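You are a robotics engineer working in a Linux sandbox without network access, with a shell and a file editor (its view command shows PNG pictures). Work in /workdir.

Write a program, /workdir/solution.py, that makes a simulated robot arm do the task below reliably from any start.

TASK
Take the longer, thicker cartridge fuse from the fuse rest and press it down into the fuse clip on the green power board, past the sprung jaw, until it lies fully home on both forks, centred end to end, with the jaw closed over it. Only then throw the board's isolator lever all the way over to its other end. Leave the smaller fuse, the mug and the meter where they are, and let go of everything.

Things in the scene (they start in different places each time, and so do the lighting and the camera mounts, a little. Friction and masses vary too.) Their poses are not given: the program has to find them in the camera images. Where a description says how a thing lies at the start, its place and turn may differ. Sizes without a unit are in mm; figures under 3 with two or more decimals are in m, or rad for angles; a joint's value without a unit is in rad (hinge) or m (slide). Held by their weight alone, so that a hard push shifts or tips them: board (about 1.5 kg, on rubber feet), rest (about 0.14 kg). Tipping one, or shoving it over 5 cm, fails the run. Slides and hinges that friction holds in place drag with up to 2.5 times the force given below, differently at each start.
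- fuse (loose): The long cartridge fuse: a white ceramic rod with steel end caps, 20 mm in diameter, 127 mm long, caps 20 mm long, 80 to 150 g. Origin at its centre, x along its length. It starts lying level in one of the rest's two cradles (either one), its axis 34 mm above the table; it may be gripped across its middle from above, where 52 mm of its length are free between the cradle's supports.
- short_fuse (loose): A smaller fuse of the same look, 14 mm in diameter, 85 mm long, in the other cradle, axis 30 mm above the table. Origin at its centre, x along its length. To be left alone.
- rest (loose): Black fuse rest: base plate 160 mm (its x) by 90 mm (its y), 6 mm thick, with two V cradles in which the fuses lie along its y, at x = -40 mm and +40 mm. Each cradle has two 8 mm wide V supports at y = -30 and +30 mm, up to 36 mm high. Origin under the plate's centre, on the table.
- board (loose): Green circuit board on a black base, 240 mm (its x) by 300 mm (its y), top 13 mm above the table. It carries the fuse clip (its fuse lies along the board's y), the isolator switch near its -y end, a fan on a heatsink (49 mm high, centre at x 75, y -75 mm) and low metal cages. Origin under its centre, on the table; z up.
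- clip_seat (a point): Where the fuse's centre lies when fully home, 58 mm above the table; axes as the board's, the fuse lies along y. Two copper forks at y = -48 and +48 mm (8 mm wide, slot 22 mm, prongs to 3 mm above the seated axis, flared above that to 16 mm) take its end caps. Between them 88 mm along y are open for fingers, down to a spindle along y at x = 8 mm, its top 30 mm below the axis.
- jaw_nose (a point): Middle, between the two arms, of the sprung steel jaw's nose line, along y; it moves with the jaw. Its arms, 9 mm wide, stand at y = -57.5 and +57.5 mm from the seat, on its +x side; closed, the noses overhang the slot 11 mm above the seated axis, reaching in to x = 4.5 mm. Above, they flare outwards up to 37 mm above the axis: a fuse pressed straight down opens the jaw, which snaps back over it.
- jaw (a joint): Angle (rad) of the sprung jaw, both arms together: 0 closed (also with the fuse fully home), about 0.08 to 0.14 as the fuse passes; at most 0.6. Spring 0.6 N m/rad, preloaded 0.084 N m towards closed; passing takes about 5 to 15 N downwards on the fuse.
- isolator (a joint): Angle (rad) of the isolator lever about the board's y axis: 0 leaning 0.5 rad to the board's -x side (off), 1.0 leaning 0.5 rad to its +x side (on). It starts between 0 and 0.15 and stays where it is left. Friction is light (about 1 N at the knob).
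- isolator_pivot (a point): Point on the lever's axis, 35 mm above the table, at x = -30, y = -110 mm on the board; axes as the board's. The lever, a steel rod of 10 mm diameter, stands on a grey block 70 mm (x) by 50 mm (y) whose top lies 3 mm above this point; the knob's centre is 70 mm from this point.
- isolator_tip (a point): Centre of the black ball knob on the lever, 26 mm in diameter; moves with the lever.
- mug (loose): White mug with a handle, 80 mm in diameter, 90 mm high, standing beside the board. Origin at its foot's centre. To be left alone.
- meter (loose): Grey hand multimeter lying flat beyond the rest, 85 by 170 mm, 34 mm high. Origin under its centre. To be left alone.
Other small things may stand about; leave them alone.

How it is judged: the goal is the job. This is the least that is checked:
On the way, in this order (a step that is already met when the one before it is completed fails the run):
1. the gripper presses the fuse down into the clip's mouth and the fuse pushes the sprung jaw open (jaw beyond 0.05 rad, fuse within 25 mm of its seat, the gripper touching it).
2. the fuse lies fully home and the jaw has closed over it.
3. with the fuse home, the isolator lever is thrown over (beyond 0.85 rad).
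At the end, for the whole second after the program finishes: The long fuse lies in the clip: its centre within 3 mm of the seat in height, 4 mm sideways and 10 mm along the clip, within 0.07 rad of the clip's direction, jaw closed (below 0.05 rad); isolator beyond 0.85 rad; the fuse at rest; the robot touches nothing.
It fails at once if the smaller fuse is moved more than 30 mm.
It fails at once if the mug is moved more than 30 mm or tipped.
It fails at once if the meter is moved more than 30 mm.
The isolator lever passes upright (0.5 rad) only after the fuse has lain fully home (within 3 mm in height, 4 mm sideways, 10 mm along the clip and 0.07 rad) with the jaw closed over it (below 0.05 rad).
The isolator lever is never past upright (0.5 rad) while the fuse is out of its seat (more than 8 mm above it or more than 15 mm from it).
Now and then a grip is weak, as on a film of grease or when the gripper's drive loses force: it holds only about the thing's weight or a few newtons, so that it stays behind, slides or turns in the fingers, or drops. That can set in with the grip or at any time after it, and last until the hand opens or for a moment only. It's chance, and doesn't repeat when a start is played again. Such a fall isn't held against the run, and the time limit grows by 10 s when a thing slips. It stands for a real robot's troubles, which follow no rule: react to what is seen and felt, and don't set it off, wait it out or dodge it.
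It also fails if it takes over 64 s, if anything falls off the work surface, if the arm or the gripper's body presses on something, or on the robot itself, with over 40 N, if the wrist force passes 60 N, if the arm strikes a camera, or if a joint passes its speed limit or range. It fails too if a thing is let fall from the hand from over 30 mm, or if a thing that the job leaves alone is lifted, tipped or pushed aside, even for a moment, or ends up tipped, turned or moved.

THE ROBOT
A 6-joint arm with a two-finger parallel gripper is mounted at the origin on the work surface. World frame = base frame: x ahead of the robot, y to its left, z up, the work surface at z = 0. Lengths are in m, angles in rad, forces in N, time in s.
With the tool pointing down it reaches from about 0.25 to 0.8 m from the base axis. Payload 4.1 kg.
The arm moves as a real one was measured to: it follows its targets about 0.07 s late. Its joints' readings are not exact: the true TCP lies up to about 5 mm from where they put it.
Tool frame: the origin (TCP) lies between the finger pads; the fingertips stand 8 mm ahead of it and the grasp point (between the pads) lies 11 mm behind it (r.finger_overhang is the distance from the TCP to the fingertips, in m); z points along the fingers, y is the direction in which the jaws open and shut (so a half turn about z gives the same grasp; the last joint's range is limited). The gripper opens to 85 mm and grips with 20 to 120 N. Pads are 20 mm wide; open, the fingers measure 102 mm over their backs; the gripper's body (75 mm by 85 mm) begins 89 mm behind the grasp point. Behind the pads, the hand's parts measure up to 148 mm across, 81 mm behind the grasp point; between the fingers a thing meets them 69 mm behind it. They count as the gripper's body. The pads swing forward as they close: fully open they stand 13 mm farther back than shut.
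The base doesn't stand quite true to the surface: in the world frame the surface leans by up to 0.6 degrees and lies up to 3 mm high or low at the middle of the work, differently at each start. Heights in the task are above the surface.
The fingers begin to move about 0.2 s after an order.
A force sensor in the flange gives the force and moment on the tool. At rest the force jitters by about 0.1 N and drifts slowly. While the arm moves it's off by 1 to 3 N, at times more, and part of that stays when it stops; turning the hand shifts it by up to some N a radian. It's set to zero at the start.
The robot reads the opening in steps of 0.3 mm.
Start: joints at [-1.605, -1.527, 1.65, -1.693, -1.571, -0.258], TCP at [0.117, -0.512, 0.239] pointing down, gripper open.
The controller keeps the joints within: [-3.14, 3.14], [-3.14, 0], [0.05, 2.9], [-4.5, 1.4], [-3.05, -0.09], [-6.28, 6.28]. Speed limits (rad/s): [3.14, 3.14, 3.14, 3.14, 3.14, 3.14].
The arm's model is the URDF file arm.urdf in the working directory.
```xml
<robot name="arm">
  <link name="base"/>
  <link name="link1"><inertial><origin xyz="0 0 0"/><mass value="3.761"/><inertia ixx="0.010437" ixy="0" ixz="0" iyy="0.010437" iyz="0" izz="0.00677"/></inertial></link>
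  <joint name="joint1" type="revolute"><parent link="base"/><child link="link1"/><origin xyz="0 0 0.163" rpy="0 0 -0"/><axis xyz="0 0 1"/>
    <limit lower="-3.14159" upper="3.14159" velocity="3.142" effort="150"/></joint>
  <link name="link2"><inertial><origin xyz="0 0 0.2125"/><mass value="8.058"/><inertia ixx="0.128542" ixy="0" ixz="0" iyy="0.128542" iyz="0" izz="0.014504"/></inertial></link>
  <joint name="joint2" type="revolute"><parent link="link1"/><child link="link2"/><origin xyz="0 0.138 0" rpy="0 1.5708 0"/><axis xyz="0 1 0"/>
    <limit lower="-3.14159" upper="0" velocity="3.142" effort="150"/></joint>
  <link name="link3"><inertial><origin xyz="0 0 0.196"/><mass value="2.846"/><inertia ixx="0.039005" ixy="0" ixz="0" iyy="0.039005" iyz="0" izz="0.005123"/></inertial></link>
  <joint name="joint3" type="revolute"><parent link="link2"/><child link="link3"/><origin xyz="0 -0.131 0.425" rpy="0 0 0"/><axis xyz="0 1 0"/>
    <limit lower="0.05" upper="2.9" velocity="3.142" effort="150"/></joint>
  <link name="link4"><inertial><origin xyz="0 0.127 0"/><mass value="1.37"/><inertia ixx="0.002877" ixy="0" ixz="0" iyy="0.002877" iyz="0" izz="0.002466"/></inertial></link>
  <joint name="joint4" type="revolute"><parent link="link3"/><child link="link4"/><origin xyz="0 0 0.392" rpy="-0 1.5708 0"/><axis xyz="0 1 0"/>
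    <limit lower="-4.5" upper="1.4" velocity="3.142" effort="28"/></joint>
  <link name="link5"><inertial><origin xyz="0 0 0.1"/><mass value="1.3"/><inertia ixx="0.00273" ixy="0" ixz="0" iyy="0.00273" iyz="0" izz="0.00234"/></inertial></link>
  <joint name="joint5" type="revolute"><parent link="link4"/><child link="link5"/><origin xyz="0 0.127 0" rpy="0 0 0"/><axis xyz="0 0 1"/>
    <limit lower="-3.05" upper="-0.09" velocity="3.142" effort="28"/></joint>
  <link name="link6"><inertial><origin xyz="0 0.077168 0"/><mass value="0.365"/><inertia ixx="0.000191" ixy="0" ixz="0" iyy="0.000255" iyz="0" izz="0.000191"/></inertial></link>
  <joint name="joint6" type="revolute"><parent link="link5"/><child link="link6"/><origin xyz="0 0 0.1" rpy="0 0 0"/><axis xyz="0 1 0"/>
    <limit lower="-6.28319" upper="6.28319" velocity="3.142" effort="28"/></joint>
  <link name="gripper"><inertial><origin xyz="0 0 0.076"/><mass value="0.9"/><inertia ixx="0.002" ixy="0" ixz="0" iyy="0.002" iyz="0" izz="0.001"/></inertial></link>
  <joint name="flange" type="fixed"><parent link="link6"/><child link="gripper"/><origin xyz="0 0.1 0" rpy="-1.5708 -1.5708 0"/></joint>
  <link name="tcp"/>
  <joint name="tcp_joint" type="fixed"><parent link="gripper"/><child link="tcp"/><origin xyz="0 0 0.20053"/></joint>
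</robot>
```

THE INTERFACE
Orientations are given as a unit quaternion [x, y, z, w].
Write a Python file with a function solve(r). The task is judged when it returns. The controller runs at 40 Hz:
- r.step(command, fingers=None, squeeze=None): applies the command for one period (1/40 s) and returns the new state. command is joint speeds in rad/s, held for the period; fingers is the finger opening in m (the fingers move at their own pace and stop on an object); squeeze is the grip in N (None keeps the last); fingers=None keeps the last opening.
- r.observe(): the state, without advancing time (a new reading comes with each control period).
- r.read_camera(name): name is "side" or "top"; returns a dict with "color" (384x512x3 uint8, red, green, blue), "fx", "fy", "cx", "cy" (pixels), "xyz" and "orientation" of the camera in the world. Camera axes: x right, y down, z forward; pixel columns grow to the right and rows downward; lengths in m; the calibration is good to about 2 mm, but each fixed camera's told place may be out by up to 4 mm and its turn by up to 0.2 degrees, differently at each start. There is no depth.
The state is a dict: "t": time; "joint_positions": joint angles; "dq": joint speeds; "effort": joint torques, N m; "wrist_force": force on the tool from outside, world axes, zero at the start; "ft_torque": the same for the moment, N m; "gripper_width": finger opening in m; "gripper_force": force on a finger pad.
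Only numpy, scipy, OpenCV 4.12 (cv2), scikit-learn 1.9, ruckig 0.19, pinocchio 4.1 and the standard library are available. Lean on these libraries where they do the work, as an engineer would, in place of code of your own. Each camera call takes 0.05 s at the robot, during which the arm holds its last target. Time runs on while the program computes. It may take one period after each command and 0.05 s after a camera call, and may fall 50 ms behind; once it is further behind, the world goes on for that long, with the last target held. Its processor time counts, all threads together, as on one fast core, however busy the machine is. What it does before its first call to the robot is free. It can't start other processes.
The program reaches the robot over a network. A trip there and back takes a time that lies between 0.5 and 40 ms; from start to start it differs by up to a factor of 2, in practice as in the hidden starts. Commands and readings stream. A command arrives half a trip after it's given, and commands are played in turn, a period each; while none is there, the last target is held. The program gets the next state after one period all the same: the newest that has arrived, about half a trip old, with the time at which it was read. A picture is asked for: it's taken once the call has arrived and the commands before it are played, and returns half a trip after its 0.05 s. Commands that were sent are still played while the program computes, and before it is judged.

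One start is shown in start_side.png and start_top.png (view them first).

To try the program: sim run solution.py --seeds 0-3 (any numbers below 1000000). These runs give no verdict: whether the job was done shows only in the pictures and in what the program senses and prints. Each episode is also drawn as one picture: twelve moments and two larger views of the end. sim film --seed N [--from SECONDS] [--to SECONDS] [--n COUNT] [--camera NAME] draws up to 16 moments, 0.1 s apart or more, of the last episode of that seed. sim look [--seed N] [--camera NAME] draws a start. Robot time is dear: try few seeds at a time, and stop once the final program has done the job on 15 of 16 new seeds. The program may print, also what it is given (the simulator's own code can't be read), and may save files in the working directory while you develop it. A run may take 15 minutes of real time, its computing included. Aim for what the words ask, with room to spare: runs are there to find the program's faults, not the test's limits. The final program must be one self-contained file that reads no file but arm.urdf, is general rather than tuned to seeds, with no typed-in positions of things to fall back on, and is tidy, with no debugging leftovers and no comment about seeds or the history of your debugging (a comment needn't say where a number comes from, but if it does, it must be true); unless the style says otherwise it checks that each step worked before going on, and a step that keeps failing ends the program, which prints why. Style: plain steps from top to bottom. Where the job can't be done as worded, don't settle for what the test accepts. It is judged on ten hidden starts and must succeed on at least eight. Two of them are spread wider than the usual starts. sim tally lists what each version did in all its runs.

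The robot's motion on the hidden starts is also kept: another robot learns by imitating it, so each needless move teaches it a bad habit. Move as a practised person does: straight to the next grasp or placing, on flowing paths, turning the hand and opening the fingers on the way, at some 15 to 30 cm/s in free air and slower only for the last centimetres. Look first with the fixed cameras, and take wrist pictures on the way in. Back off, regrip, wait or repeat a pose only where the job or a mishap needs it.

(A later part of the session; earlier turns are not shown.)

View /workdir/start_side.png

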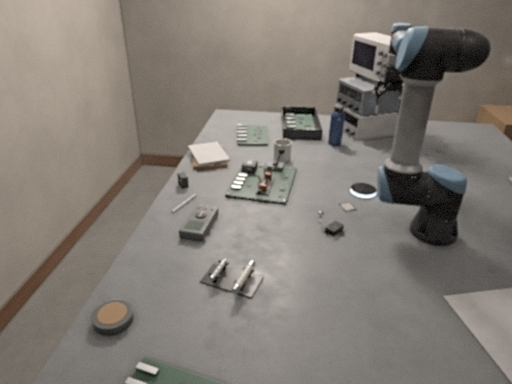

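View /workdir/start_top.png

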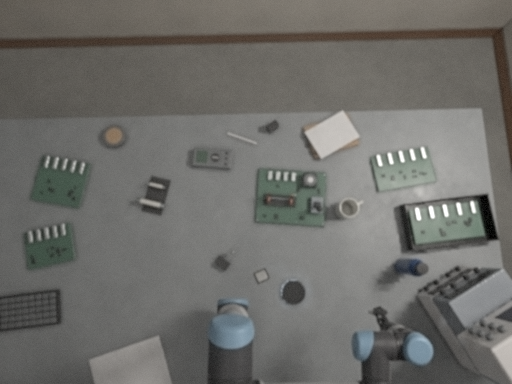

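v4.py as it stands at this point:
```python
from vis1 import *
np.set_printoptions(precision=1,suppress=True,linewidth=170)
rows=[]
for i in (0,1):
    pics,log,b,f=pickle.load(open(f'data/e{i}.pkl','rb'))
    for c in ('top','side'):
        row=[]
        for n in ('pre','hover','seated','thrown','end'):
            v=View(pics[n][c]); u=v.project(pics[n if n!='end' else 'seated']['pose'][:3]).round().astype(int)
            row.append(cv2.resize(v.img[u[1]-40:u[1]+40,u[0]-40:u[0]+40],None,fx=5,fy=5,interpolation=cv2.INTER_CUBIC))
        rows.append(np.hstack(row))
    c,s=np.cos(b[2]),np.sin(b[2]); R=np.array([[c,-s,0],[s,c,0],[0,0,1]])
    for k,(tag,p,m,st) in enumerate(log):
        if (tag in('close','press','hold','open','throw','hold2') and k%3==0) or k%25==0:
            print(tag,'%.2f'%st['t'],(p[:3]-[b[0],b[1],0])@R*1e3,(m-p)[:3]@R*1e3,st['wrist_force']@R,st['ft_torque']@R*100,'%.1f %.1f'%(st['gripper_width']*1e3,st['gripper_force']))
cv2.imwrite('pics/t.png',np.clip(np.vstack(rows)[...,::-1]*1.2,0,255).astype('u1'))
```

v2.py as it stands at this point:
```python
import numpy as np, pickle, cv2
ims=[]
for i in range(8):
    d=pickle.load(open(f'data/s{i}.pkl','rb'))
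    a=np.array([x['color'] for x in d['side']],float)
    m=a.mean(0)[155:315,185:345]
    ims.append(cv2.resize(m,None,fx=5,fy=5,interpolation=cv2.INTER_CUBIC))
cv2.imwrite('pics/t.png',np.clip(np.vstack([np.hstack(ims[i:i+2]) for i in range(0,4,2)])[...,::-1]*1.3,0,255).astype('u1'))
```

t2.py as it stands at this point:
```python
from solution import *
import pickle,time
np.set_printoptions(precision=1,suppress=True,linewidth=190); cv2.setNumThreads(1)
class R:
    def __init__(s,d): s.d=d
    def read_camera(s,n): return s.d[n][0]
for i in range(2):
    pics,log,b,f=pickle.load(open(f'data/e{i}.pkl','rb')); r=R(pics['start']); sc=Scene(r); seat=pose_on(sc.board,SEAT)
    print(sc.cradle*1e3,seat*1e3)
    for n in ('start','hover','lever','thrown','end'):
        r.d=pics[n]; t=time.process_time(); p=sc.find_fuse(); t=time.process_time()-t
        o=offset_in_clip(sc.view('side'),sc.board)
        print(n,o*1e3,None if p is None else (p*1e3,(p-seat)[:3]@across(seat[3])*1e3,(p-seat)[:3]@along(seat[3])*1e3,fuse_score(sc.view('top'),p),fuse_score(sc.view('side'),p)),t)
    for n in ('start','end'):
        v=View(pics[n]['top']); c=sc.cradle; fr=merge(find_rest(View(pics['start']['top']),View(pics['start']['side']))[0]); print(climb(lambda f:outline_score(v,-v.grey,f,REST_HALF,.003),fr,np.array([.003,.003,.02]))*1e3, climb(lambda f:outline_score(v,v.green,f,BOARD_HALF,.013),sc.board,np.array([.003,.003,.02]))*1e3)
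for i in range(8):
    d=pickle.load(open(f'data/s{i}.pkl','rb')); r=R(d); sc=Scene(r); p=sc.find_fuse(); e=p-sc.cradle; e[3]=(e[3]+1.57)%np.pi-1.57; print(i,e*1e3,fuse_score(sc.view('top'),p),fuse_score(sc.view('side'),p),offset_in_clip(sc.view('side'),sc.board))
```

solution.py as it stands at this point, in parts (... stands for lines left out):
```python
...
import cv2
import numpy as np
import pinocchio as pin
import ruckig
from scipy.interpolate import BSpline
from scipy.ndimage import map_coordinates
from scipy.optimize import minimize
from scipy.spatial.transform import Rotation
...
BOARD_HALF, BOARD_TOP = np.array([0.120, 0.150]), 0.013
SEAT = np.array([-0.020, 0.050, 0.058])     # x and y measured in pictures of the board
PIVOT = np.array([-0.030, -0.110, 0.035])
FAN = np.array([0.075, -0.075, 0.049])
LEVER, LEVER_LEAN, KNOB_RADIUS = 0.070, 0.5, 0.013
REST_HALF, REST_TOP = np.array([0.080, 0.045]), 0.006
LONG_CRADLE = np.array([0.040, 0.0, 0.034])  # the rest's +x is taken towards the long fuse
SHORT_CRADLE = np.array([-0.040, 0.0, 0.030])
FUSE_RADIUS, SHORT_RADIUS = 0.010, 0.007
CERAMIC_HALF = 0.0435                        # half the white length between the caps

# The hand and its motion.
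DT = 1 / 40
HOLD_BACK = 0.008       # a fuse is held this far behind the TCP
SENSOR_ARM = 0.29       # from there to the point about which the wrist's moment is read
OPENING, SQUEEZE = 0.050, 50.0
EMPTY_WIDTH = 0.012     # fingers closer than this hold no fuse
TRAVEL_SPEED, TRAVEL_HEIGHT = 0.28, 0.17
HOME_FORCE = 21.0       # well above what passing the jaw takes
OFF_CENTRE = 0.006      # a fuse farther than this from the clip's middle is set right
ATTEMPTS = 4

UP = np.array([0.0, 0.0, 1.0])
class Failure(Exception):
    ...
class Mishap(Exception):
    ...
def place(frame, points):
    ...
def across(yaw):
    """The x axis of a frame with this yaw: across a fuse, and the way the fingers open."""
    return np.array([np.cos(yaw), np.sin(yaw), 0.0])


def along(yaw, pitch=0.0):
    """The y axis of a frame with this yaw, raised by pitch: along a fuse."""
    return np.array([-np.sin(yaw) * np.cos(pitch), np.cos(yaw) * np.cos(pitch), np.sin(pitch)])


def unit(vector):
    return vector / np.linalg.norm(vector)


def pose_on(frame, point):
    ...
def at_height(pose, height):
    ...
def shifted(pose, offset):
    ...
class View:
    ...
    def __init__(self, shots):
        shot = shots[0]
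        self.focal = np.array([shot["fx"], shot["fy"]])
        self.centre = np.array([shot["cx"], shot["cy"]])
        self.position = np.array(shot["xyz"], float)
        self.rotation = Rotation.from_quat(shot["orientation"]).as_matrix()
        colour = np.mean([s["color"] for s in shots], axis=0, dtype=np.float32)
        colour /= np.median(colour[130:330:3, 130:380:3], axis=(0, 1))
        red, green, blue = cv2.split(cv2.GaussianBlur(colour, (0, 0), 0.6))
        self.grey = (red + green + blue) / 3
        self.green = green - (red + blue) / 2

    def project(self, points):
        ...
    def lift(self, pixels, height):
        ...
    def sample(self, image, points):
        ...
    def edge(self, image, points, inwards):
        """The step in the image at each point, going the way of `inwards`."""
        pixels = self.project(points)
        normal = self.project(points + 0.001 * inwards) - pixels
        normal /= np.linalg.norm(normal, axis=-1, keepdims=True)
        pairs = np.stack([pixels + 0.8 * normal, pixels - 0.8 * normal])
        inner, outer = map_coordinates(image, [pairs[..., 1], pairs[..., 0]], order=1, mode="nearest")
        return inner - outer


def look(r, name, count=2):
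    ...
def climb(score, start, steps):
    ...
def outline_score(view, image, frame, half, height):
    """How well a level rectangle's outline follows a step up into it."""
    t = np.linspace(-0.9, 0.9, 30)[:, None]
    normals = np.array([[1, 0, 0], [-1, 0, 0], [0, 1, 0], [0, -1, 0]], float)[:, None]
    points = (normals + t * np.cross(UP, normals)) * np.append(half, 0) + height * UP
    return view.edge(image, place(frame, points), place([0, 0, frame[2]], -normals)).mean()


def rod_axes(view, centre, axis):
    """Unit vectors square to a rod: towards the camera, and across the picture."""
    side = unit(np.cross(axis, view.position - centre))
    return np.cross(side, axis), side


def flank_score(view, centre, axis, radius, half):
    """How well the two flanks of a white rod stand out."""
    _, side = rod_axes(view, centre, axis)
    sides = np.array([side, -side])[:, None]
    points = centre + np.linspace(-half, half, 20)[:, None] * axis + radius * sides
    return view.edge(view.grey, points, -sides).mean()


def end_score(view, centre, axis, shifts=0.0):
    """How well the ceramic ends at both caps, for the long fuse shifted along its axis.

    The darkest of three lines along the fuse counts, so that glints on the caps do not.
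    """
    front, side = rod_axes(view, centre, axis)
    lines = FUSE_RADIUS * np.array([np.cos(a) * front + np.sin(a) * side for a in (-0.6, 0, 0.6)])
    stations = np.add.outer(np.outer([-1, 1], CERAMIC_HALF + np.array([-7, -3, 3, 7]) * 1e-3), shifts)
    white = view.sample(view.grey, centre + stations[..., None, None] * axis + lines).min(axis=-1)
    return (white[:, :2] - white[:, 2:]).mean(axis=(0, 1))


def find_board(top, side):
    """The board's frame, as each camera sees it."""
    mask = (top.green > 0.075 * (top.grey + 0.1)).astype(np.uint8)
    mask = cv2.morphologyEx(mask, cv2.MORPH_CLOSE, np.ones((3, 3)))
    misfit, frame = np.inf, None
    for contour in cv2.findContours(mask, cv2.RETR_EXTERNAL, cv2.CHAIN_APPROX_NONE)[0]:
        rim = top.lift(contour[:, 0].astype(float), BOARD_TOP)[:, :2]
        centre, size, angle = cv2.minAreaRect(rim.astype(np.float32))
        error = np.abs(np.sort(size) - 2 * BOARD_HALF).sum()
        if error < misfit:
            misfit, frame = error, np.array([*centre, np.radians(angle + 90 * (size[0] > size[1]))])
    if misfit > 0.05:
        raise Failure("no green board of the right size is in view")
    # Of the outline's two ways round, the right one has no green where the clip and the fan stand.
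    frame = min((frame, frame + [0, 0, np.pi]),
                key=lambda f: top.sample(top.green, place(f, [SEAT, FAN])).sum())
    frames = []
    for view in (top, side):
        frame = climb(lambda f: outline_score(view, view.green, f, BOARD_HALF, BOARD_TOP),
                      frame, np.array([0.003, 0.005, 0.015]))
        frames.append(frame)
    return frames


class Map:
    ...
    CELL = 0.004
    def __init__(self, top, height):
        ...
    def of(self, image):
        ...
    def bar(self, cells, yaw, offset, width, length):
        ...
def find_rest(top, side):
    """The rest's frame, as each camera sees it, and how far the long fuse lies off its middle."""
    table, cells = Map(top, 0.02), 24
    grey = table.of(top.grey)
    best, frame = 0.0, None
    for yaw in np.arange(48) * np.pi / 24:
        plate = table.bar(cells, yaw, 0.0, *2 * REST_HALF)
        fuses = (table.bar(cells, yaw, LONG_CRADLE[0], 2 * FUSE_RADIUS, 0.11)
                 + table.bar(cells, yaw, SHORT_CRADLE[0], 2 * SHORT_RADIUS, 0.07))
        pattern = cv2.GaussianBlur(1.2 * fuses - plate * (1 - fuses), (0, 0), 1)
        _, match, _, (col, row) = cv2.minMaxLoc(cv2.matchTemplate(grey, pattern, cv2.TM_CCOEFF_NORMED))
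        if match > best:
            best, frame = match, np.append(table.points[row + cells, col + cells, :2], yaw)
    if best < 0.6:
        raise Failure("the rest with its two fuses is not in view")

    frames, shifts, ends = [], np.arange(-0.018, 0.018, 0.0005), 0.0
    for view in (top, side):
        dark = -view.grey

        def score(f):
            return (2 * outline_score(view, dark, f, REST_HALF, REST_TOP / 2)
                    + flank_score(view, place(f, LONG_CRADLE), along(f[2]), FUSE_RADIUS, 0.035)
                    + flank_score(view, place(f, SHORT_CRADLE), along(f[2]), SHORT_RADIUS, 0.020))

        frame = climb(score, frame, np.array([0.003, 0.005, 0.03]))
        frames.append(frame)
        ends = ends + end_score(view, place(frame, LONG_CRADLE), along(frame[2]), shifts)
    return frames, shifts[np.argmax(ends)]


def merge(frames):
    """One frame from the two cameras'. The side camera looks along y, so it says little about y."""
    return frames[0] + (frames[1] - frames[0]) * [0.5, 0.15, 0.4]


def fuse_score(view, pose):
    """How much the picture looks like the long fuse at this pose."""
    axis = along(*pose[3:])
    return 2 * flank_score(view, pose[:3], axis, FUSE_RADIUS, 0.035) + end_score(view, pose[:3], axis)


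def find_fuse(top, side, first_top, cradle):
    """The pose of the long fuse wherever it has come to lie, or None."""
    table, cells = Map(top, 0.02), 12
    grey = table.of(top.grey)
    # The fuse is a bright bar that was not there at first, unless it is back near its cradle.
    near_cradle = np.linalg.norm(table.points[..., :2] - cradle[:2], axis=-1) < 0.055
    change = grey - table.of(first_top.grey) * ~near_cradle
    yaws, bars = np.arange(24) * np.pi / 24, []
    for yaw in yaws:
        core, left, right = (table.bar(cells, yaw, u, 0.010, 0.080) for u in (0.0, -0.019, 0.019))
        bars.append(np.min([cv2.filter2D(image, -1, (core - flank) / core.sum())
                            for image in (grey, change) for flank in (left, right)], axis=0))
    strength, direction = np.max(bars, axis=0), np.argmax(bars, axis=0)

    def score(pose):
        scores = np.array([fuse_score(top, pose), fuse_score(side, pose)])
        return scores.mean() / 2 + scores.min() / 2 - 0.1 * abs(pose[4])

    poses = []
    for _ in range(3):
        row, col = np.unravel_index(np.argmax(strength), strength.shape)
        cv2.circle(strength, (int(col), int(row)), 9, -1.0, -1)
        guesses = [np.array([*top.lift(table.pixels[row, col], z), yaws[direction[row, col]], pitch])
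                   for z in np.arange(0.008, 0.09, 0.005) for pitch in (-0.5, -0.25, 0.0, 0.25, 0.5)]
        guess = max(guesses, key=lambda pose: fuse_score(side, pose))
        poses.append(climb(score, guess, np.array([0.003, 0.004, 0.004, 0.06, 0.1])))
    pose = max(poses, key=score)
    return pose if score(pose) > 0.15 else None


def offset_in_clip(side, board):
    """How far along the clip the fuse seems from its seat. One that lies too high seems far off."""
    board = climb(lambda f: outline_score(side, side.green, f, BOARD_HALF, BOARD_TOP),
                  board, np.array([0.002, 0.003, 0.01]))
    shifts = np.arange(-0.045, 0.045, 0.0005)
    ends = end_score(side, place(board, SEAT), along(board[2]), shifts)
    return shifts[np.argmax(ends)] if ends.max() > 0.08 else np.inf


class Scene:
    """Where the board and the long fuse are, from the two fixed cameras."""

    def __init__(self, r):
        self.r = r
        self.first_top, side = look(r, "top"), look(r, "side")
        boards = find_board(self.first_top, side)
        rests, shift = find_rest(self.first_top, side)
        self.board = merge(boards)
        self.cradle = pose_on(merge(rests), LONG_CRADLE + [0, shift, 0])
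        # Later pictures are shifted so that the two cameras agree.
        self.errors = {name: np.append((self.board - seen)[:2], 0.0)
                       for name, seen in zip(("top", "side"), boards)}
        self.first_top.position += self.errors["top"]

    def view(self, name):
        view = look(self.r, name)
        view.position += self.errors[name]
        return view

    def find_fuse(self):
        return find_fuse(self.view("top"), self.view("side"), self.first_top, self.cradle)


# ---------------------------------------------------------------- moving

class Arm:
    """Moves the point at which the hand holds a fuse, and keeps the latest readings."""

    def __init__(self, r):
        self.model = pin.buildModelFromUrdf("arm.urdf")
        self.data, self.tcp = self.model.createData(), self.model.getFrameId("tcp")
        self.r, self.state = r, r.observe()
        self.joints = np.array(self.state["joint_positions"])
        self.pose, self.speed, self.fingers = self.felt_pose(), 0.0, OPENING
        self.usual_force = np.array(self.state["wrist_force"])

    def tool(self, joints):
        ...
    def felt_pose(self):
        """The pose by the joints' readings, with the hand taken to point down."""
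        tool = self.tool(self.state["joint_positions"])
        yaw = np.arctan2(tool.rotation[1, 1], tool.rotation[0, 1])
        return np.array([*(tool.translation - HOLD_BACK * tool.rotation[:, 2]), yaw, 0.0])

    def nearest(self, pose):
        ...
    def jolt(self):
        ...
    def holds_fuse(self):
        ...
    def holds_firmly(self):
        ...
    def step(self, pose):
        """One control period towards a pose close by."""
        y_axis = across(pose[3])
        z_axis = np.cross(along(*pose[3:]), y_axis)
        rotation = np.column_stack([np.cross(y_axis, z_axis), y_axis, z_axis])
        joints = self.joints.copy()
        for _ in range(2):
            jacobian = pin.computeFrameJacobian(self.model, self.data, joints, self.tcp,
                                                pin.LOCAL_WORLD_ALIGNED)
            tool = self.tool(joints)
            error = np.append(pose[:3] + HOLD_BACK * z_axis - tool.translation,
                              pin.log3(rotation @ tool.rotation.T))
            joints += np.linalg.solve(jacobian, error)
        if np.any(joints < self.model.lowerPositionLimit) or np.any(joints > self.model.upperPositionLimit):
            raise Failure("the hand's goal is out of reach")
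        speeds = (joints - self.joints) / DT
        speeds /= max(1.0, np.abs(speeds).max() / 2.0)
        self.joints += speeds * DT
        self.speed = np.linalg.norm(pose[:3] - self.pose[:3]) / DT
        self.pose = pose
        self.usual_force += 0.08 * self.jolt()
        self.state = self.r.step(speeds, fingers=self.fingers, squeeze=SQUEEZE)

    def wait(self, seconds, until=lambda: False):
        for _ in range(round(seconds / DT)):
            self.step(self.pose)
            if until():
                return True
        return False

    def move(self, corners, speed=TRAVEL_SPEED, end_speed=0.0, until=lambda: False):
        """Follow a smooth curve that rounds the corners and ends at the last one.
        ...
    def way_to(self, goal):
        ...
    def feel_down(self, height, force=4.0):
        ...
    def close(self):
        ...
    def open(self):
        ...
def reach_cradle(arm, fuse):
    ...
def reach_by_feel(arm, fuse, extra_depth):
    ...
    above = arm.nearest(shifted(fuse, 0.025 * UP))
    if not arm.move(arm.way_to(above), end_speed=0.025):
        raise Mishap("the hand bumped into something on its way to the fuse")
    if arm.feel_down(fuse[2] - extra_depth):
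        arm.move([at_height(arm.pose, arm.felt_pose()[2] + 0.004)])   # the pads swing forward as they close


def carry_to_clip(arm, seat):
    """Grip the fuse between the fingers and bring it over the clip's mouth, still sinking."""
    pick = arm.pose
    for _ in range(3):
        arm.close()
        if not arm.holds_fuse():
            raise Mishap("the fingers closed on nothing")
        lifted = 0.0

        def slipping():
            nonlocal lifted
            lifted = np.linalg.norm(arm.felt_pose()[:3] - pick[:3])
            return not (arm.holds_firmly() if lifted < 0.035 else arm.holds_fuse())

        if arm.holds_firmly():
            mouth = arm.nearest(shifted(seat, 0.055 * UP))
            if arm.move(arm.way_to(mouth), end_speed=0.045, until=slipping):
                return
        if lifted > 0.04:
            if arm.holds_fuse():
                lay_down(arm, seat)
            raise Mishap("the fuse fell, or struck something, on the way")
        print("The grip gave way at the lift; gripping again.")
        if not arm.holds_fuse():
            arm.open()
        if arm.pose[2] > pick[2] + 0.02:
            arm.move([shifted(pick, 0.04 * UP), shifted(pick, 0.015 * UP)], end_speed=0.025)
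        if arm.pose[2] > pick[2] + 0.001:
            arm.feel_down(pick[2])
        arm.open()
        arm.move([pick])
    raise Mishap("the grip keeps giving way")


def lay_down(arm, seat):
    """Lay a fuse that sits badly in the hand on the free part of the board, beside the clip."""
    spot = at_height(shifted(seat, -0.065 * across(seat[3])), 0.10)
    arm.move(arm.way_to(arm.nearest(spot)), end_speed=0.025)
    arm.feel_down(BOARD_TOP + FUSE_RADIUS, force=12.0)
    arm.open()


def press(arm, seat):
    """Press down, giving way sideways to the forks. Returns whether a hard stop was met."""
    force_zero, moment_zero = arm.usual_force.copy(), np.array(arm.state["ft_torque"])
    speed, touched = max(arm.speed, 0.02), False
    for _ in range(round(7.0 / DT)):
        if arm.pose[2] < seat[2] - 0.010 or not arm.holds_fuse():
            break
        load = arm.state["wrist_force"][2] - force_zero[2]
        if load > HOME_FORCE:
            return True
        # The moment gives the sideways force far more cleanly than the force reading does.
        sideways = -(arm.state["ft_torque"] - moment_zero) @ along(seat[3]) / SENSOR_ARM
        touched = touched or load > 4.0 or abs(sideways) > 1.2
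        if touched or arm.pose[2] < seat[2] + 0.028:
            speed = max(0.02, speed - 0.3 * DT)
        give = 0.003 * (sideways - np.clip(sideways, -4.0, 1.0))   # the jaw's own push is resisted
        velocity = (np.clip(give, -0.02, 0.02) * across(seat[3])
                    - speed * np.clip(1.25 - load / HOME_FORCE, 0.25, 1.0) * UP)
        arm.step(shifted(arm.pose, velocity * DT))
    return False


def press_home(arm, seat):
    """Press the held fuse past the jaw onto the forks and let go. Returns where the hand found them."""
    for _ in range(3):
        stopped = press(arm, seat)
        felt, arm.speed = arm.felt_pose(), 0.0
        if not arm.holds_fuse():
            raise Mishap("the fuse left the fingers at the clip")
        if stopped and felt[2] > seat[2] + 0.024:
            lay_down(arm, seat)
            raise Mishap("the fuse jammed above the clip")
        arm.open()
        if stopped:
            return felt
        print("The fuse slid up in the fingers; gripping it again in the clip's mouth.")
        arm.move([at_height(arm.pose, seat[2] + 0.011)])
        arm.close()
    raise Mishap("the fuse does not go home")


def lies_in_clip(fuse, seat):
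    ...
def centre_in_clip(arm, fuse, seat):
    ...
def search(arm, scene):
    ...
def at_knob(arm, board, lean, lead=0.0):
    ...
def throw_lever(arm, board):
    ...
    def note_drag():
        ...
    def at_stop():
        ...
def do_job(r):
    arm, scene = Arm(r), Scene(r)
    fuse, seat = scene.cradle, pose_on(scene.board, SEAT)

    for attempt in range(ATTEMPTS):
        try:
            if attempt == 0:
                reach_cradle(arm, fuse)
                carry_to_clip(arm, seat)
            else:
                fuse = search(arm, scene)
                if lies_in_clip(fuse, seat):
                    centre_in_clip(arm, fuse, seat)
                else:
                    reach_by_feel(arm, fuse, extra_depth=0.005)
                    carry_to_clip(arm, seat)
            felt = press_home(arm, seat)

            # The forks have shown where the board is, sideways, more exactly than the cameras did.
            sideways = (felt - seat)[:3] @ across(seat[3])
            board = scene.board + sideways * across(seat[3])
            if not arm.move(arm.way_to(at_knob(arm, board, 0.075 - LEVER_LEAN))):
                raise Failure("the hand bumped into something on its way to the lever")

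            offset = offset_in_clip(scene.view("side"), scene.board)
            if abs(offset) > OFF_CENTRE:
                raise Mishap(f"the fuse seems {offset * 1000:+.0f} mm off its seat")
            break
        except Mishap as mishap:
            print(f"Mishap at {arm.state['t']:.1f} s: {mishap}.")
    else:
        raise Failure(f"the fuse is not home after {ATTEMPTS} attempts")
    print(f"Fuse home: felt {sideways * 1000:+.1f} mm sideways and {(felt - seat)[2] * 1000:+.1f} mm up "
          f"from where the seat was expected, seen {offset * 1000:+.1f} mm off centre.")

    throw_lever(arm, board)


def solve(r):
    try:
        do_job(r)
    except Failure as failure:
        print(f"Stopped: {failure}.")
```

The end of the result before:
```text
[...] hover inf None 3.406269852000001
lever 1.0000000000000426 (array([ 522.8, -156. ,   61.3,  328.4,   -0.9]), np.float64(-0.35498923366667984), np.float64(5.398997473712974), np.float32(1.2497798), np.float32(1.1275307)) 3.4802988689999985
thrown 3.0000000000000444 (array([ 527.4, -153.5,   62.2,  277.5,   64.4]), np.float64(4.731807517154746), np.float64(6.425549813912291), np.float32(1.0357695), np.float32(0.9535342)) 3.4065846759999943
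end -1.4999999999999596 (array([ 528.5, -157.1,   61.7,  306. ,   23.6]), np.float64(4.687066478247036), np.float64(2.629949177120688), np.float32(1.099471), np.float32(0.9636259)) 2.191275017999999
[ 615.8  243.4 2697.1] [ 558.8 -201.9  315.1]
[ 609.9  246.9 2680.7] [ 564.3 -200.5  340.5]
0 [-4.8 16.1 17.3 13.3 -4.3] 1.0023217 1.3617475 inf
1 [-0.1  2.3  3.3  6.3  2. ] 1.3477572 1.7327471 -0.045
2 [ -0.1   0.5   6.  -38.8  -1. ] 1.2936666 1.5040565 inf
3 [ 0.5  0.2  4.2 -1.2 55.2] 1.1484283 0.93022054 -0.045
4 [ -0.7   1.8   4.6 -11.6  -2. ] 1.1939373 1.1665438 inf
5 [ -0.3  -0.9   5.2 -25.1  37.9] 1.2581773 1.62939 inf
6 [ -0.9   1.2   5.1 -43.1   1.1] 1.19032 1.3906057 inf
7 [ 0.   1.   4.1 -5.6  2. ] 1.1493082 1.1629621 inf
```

```bash
cd /workdir; sed -i 's/        self.green = green - (red + blue) \/ 2/&\n        self.blue = blue - red/' part_vis.py; cat part_head.py part_vis.py part_act.py > solution.py; cat > t3.py <<'E'
from solution import *
import pickle,time
np.set_printoptions(precision=1,suppress=True,linewidth=190); cv2.setNumThreads(1)
a=np.arange(40)*np.pi/20; ring=np.c_[np.cos(a),np.sin(a),0*a]; ims=[]
for i in range(2):
    pics,log,b,f=pickle.load(open(f'data/e{i}.pkl','rb')); row=[]
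    for n in pics:
        v=View(pics[n]['top']); p=pics[n]['pose'][:3]+[0,0,.345]
        x=climb(lambda x:v.edge(v.blue,p+[x[0],x[1],0]+x[2]*ring,-ring).mean(),np.array([0,0,.037]),np.array([.004,.004,.002]))
        print(i,n,x*1e3,(p-v.position)[:2]/(v.position[2]-p[2])*100)
    for c in ('top','side'):
      row=[]
      for n in ('start','pre','hover','end'):
        v=View(pics[n][c]); p=pics[n]['pose'][:3]+[0,0,.345]; u=v.project(p); o=u.round().astype(int)-25
        im=cv2.resize(np.pad(pics[n][c][0]['color'],((50,50),(50,50),(0,0)))[o[1]+50:o[1]+100,o[0]+50:o[0]+100],None,fx=8,fy=8,interpolation=cv2.INTER_CUBIC)
        for q in v.project(p+.037*ring): cv2.circle(im,tuple(((q-o+.5)*8).round().astype(int).tolist()),1,(255,0,0),-1)
        row.append(im)
      ims.append(np.hstack(row))
cv2.imwrite('pics/t.png',np.vstack(ims)[...,::-1])
E
python t3.py
```

View /workdir/pics/t.png

```text
0 start [ 5.  10.4 38.4] [-26.2 -41.8]
0 pre [ 0.1 -4.4 37. ] [21.4 36.9]
0 grip [-0.2 -4.4 37.2] [21.4 36.9]
0 hover [-1.5  2.1 37.3] [10.9  3.8]
0 seated [-1.4  2.  37.5] [10.6  3.6]
0 lever [-0.2  5.6 36.9] [ 2.6 -8.6]
0 thrown [-1.4  5.1 36.9] [  9.1 -10.8]
0 end [-1.4  5.4 36.9] [  9.3 -11.7]
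1 start [-0.2 16.  38. ] [-25.4 -42.8]
1 pre [-8.9  1.1 37.1] [17.4 28.4]
1 grip [-8.9  1.1 37.1] [17.4 28.4]
1 hover [-9.1  8.6 37. ] [13.9 -6.5]
1 seated [-9.5  8.4 37.2] [13.4 -6.1]
1 lever [-9.3 11.  37.6] [ 14.8 -20.8]
1 thrown [-10.3   9.7  37.6] [ 21.9 -18.4]
1 end [-10.4  10.4  37.5] [ 23.3 -20.5]
```

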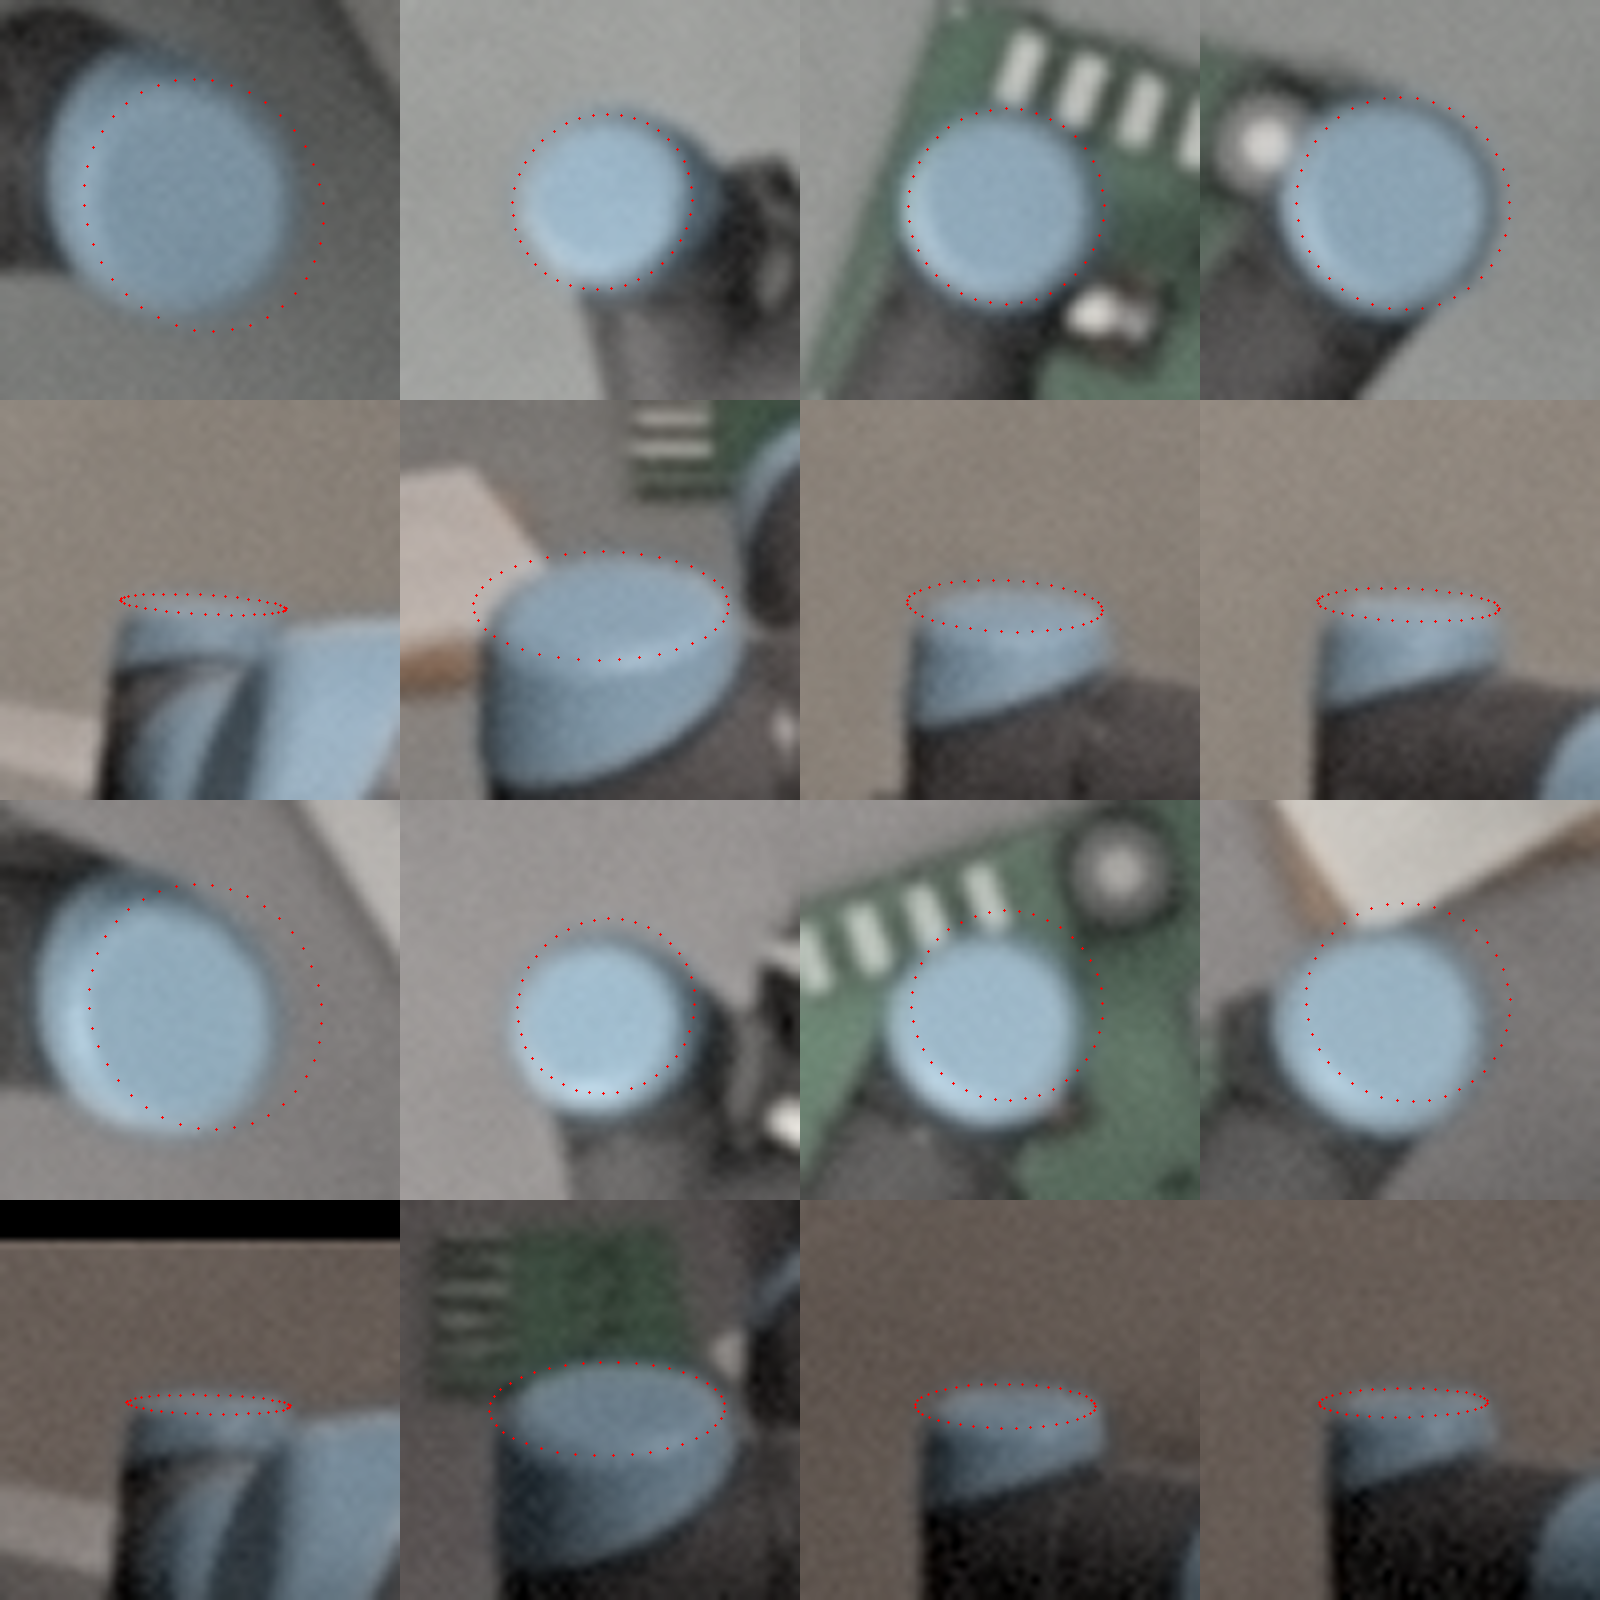

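```bash
cd /workdir; python - <<'E'
import re
s=open('solution.py').read()
def rep(a,b,n=1):
    global s
    assert s.count(a)>=1,a
    s=s.replace(a,b)
def between(a,b,new):
    global s
    i=s.index(a); j=s.index(b,i); s=s[:i]+new+s[j:]
rep("    return np.array([-np.sin(yaw) * np.cos(pitch), np.cos(yaw) * np.cos(pitch), np.sin(pitch)])",
    "    return np.stack([-np.sin(yaw) * np.cos(pitch), np.cos(yaw) * np.cos(pitch), np.sin(pitch)], axis=-1)")
rep("return vector / np.linalg.norm(vector)","return vector / np.linalg.norm(vector, axis=-1, keepdims=True)")
rep("""        normal = self.project(points + 0.001 * inwards) - pixels
        normal /= np.linalg.norm(normal, axis=-1, keepdims=True)
""","""        normal = unit(self.project(points + 0.001 * inwards) - pixels)
""")
rep("OPENING, SQUEEZE =","CAP_HEIGHT, CAP_RADIUS = 0.325, 0.037   # the wrist's round blue cap above it, measured in pictures\nOPENING, SQUEEZE =")
between("def rod_axes","def find_board",'''def flank_score(view, centre, axis, radius, half):
    """How well the two flanks of a white rod stand out. Takes one rod or many."""
    centre, axis = centre[..., None, None, :], axis[..., None, None, :]
    sides = unit(np.cross(axis, view.position - centre)) * np.array([-1, 1])[:, None, None]
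    points = centre + np.linspace(-half, half, 16)[:, None] * axis + radius * sides
    return view.edge(view.grey, points, -sides).mean(axis=(-2, -1))


def end_score(view, centre, axis):
    """How well the long fuse's ceramic ends at both caps. Takes one fuse or many.

    The darkest of three lines along the fuse counts, so that glints on the caps do not.
    """
    centre, axis = centre[..., None, None, :], axis[..., None, None, :]
    side = unit(np.cross(axis, view.position - centre))
    angles = np.array([-0.6, 0.0, 0.6])[:, None]
    lines = FUSE_RADIUS * (np.cos(angles) * np.cross(side, axis) + np.sin(angles) * side)
    stations = np.outer(CERAMIC_HALF + np.array([-0.007, -0.003, 0.003, 0.007]), [-1, 1]).reshape(8, 1, 1)
    white = view.sample(view.grey, centre + stations * axis + lines).min(axis=-1)
    return white[..., :4].mean(axis=-1) - white[..., 4:].mean(axis=-1)


def wrist_offset(top, hand):
    """How far the top camera sees the wrist's cap from where it would be above `hand`."""
    angles = np.arange(40) * np.pi / 20
    rings = np.multiply.outer([0.85, 1.15], CAP_RADIUS * across(angles))

    def score(offset):
        inner, outer = top.sample(top.blue, hand + [*offset, CAP_HEIGHT] + rings).mean(axis=1)
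        return inner - outer

    offset = climb(score, np.zeros(2), np.array([0.004, 0.004]))
    if score(offset) < 0.04 or np.linalg.norm(offset) > 0.025:
        raise Failure("the top camera does not see the wrist where it should be")
    return np.append(offset, 0.0)


''')
rep("return np.array([np.cos(yaw), np.sin(yaw), 0.0])","return np.stack([np.cos(yaw), np.sin(yaw), np.zeros_like(yaw)], axis=-1)")
rep("ends = ends + end_score(view, place(frame, LONG_CRADLE), along(frame[2]), shifts)","centres = place(frame, LONG_CRADLE) + np.outer(shifts, along(frame[2]))\n        ends = ends + end_score(view, centres, along(frame[2]))")
between("def merge","def offset_in_clip",'''def merge(frames):
    """One frame from the two cameras'. Places are kept as the top camera sees them."""
    return frames[0] + (frames[1] - frames[0]) * [0.0, 0.0, 0.4]


def fuse_score(views, poses):
    """How much all the views look like the long fuse at each pose."""
    centre, axis = poses[..., :3], along(poses[..., 3], poses[..., 4])
    scores = np.array([2 * flank_score(view, centre, axis, FUSE_RADIUS, 0.035) + end_score(view, centre, axis)
                       for view in views])
    return (scores.mean(axis=0) + scores.min(axis=0)) / 2 - 0.1 * np.abs(poses[..., 4])


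def find_fuse(top, side, first_top, cradle):
    """The pose of the long fuse wherever it has come to lie, or None."""
    table, cells = Map(top, 0.02), 11
    grey = table.of(top.grey)
    # The fuse is a bright bar that was not there at first, unless it is back near its cradle.
    near_cradle = np.linalg.norm(table.points[..., :2] - cradle[:2], axis=-1) < 0.055
    change = grey - table.of(first_top.grey) * ~near_cradle
    yaws, bars = np.arange(16) * np.pi / 16, []
    for yaw in yaws:
        core, left, right = (table.bar(cells, yaw, u, 0.010, 0.080) for u in (0.0, -0.019, 0.019))
        bars.append(np.min([cv2.filter2D(image, -1, (core - flank) / core.sum())
                            for image in (grey, change) for flank in (left, right)], axis=0))
    strength, direction = np.max(bars, axis=0), np.argmax(bars, axis=0)

    # Behind the best few bars, try heights, slopes and slides until the side view agrees too.
    heights, pitches, slides = (grid.reshape(-1, 1) for grid in np.meshgrid(
        np.arange(0.010, 0.095, 0.005), np.arange(-2, 3) * 0.25, np.arange(-2, 3) * 0.007))
    guesses = []
    for _ in range(4):
        row, col = np.unravel_index(np.argmax(strength), strength.shape)
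        cv2.circle(strength, (int(col), int(row)), 9, -1.0, -1)
        yaw = yaws[direction[row, col]]
        centres = top.lift(table.pixels[row, col], heights) + slides * along(yaw)
        guesses.extend(np.hstack([centres, np.full_like(pitches, yaw), pitches]))
    guess = guesses[np.argmax(fuse_score((top, side), np.array(guesses)))]
    pose = climb(lambda p: fuse_score((top, side), p), guess, np.array([0.003, 0.004, 0.004, 0.06, 0.1]))
    if fuse_score((top, side), pose) < 0.35:
        return None
    pose[2] -= 0.004                    # with its underside in shade, the fuse seems this much too high
    pose[4] *= abs(pose[4]) > 0.15      # a smaller slope is noise
    return pose


''')
rep("ends = end_score(side, place(board, SEAT), along(board[2]), shifts)","ends = end_score(side, place(board, SEAT) + np.outer(shifts, along(board[2])), along(board[2]))")
between("        # Later pictures are shifted","# ---------------------------------------------------------------- moving",'''        self.side_error = np.append((boards[0] - boards[1])[:2], 0.0)

    def top(self, count=2):
        return look(self.r, "top", count)

    def side(self):
        """A side view, shifted to agree with the top camera."""
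        view = look(self.r, "side")
        view.position += self.side_error
        return view

    def find_fuse(self):
        return find_fuse(self.top(), self.side(), self.first_top, self.cradle)


''')
rep('scene.view("side")','scene.side()')
rep('''    """Moves the point at which the hand holds a fuse, and keeps the latest readings."""''','''    """Moves the point at which the hand holds a fuse, and keeps the latest readings.

    Its poses are as the top camera sees them: `error` is that less what the joints' readings give.
    """''')
rep("""        self.pose, self.speed, self.fingers = self.felt_pose(), 0.0, OPENING
""","""        self.error = np.zeros(3)
        self.pose, self.speed, self.fingers = self.felt_pose(), 0.0, OPENING
""")
rep("tool.rotation[:, 2]), yaw, 0.0])\n",'''tool.rotation[:, 2] + self.error), yaw, 0.0])

    def sight(self, top):
        """Correct the pose of the standing, upright hand by where the top camera sees the wrist."""
        offset = wrist_offset(top, self.pose[:3])
        self.error += offset
        self.pose = shifted(self.pose, offset)
''')
rep("pose[:3] + HOLD_BACK * z_axis - tool.translation","pose[:3] - self.error + HOLD_BACK * z_axis - tool.translation")
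rep("""            error = np.append(pose""","""            twist = np.append(pose""");rep("solve(jacobian, error)","solve(jacobian, twist)")
between("def carry_to_clip","        arm.close()",'''def line_up(arm, scene, fuse):
    """Start closing the fingers, and meanwhile centre them on the fuse so as not to shove it."""
    if fuse[4] == 0.0:
        arm.sight(scene.top(1))
        arm.fingers = 0.0
        arm.move([np.array([*fuse[:2], *arm.pose[2:]])])


def carry_to_clip(arm, seat):
    """Grip the fuse between the fingers and bring it over the clip's mouth."""
    pick = arm.pose
    for _ in range(3):
''')
rep("arm.way_to(mouth), end_speed=0.045, until=slipping","arm.way_to(mouth), until=slipping")
between("def press(arm","    for _ in range(round(7.0",'''def press(arm, seat):
    """Line up and press down, giving way sideways to the forks. Returns whether a hard stop was met."""
    force_zero, moment_zero = np.array(arm.state["wrist_force"]), np.array(arm.state["ft_torque"])
    misalignment = at_height(seat - arm.pose, 0.0)[:3] * (arm.pose[2] > seat[2] + 0.04)
    speed, touched = 0.0, False
''')
between("        if touched or arm.pose[2] <","    return False\n\n\ndef press_home",'''        wanted = 0.02 if touched or arm.pose[2] < seat[2] + 0.028 else 0.05
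        speed += np.clip(wanted - speed, -0.4 * DT, 0.4 * DT)
        give = 0.003 * (sideways - np.clip(sideways, -4.0, 1.0))   # the jaw's own push is resisted
        velocity = (np.clip(give, -0.02, 0.02) * across(seat[3]) + 8.0 * misalignment
                    - speed * np.clip(1.25 - load / HOME_FORCE, 0.25, 1.0) * UP)
        misalignment *= 1 - 8.0 * DT
        arm.step(shifted(arm.pose, velocity * DT))
''')
between("    fuse, seat = scene.cradle","            # The forks have",'''    arm.sight(scene.first_top)
    fuse, seat = scene.cradle, pose_on(scene.board, SEAT)

    for attempt in range(ATTEMPTS):
        try:
            if attempt > 0:
                fuse = search(arm, scene)
            if lies_in_clip(fuse, seat):
                centre_in_clip(arm, fuse, seat)
            else:
                if attempt == 0:
                    reach_cradle(arm, fuse)
                else:
                    reach_by_feel(arm, fuse, extra_depth=0.005)
                line_up(arm, scene, fuse)
                carry_to_clip(arm, seat)
                arm.sight(scene.top(1))
            felt = press_home(arm, seat)

''')
rep("def solve(r):\n","def solve(r):\n    cv2.setNumThreads(1)\n")
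open('solution.py','w').write(s)
E
rm part_*.py sv.py; cat > t2.py <<'E'
from solution import *
import pickle,time
np.set_printoptions(precision=1,suppress=True,linewidth=190); cv2.setNumThreads(1)
class R:
    def __init__(s,d): s.d=d
    def read_camera(s,n): return s.d[n][0]
for i in range(2):
    pics,log,b,f=pickle.load(open(f'data/e{i}.pkl','rb')); r=R(pics['start']); sc=Scene(r); seat=pose_on(sc.board,SEAT)
    print(sc.cradle*1e3,seat*1e3)
    for n in ('start','pre','hover','lever','thrown','end'):
        r.d=pics[n]; t=time.process_time(); p=sc.find_fuse(); t=time.process_time()-t
        o=offset_in_clip(sc.side(),sc.board)
        print(n,wrist_offset(sc.top(),pics[n]['pose'][:3])*1e3,round(o*1e3,1),None if p is None else (p*1e3,np.array([across(seat[3]),along(seat[3])])@(p-seat)[:3]*1e3,fuse_score((sc.top(),sc.side()),p+[0,0,.004,0,0])),round(t,2))
for i in range(8):
    d=pickle.load(open(f'data/s{i}.pkl','rb')); r=R(d); t=time.process_time(); sc=Scene(r); t=time.process_time()-t; p=sc.find_fuse(); e=p-sc.cradle; e[3]=(e[3]+1.57)%np.pi-1.57; print(i,e*1e3,offset_in_clip(sc.side(),sc.board),wrist_offset(sc.first_top,np.array([0.11650626,-0.51189573,0.24714848]))*1e3,sc.side_error*1e3,t)
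E
python t2.py
```

```text
[626.7 327.9  34.  118.3   0. ] [ 493.2  -65.3   58.  5944.5    0. ]
start [-0.7  2.5  0. ] inf (array([625.7, 326.7,  33.4, 111. ,  -0. ]), array([ -5.4, 413.8]), np.float64(1.1429959535598755)) 1.3
pre [4.  3.2 0. ] inf (array([ 633.5,  211.1,   16.1, 2226.2,    0. ]), array([ 40.5, 307.3]), np.float64(0.6072662472724915)) 1.21
hover [0.3 3.4 0. ] inf (array([ 495.1,  -78.6,   77.5, 2332.6,  436.6]), array([  6.2, -11.9]), np.float64(0.5125021088469086)) 1.17
lever [-0.2  3.9  0. ] -1.0 (array([ 491.9,  -62.6,   57.9, 2772.9,   -0. ]), array([-2.2,  2.1]), np.float64(1.2856781482696533)) 1.18
thrown [0.4 3.1 0. ] -1.5 (array([ 492.4,  -62.4,   57.9, 2767. ,    0. ]), array([-1.8,  2.4]), np.float64(1.319738507270813)) 1.15
end [0.9 3.1 0. ] -3.0 (array([ 492.2,  -62.7,   57.8, 2766. ,    0. ]), array([-1.8,  2.1]), np.float64(1.2962448596954346)) 1.18
[ 575.6  253.7   34.  2703.6    0. ] [ 524.4 -160.3   58.   309.4    0. ]
start [-6.   7.7  0. ] -45.0 (array([ 577. ,  256.1,   33.8, 2711.8,   -0. ]), array([176.9, 380.6]), np.float64(1.4430468082427979)) 1.21
pre [-5.5  7.   0. ] inf (array([ 581.5,  256.3,   30.7, 2506.7,  482.6]), array([181.2, 379.5]), np.float64(0.9085118304331656)) 1.17
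hover [-6.9  7.3  0. ] inf (array([ 644.6,  233.5,   33. , 2781.4,   -0. ]), array([234.4, 338.5]), np.float64(1.0609359741210938)) 1.14
lever [-6.5  7.2  0. ] 1.0 (array([ 645. ,  233.2,   32.2, 2777.5,   -0. ]), array([234.7, 338.2]), np.float64(1.0577142238616943)) 1.13
thrown [-6.4  6.6  0. ] 3.0 (array([ 526.6, -152.7,   57.6,  283.4,    0. ]), array([4.4, 6.6]), np.float64(0.9446119070053101)) 1.13
end [-5.7  6.4  0. ] -1.5 (array([ 527.9, -155.2,   58.4,  307.6,    0. ]), array([4.9, 3.8]), np.float64(0.9794480800628662)) 1.14
0 [-1.  -1.2 -0.6 -7.3 -0. ] inf [-0.7  2.5  0. ] [ 5.2 -2.4  0. ] 0.2161485629999973
1 [ 1.4  2.4 -0.2  8.3 -0. ] -0.045 [-6.   7.7  0. ] [-0.8  4.6  0. ] 0.21218436799999907
2 [  1.  -14.6 -10.5   1.2  -0. ] inf [1.9 0.3 0. ] [ -0.1 -10.5   0. ] 0.1936665189999971
3 [ 0.6 -0.   0.3 -6.   0. ] -0.045 [-1.3 -2.4  0. ] [ 0.8 -4.7  0. ] 0.1956467559999986
4 [ -1.7   1.6   0.9 -12.2   0. ] inf [-9.6  0.1  0. ] [-5.  -6.3  0. ] 0.2107031020000001
5 [ -1.3  -2.3   1.2 -27.7   0. ] inf [-5.   2.6  0. ] [-3.1 -5.1  0. ] 0.20001560400000074
6 [-0.3 -1.1  2.9 38.1 -0. ] inf [-7.6 -3.5  0. ] [ 0.2 -1.4  0. ] 0.19912009300000122
7 [-0.4  0.2  0.  -4.5 -0. ] inf [-1.3 -1.7  0. ] [-3.6 -2.2  0. ] 0.21045320699999692
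```

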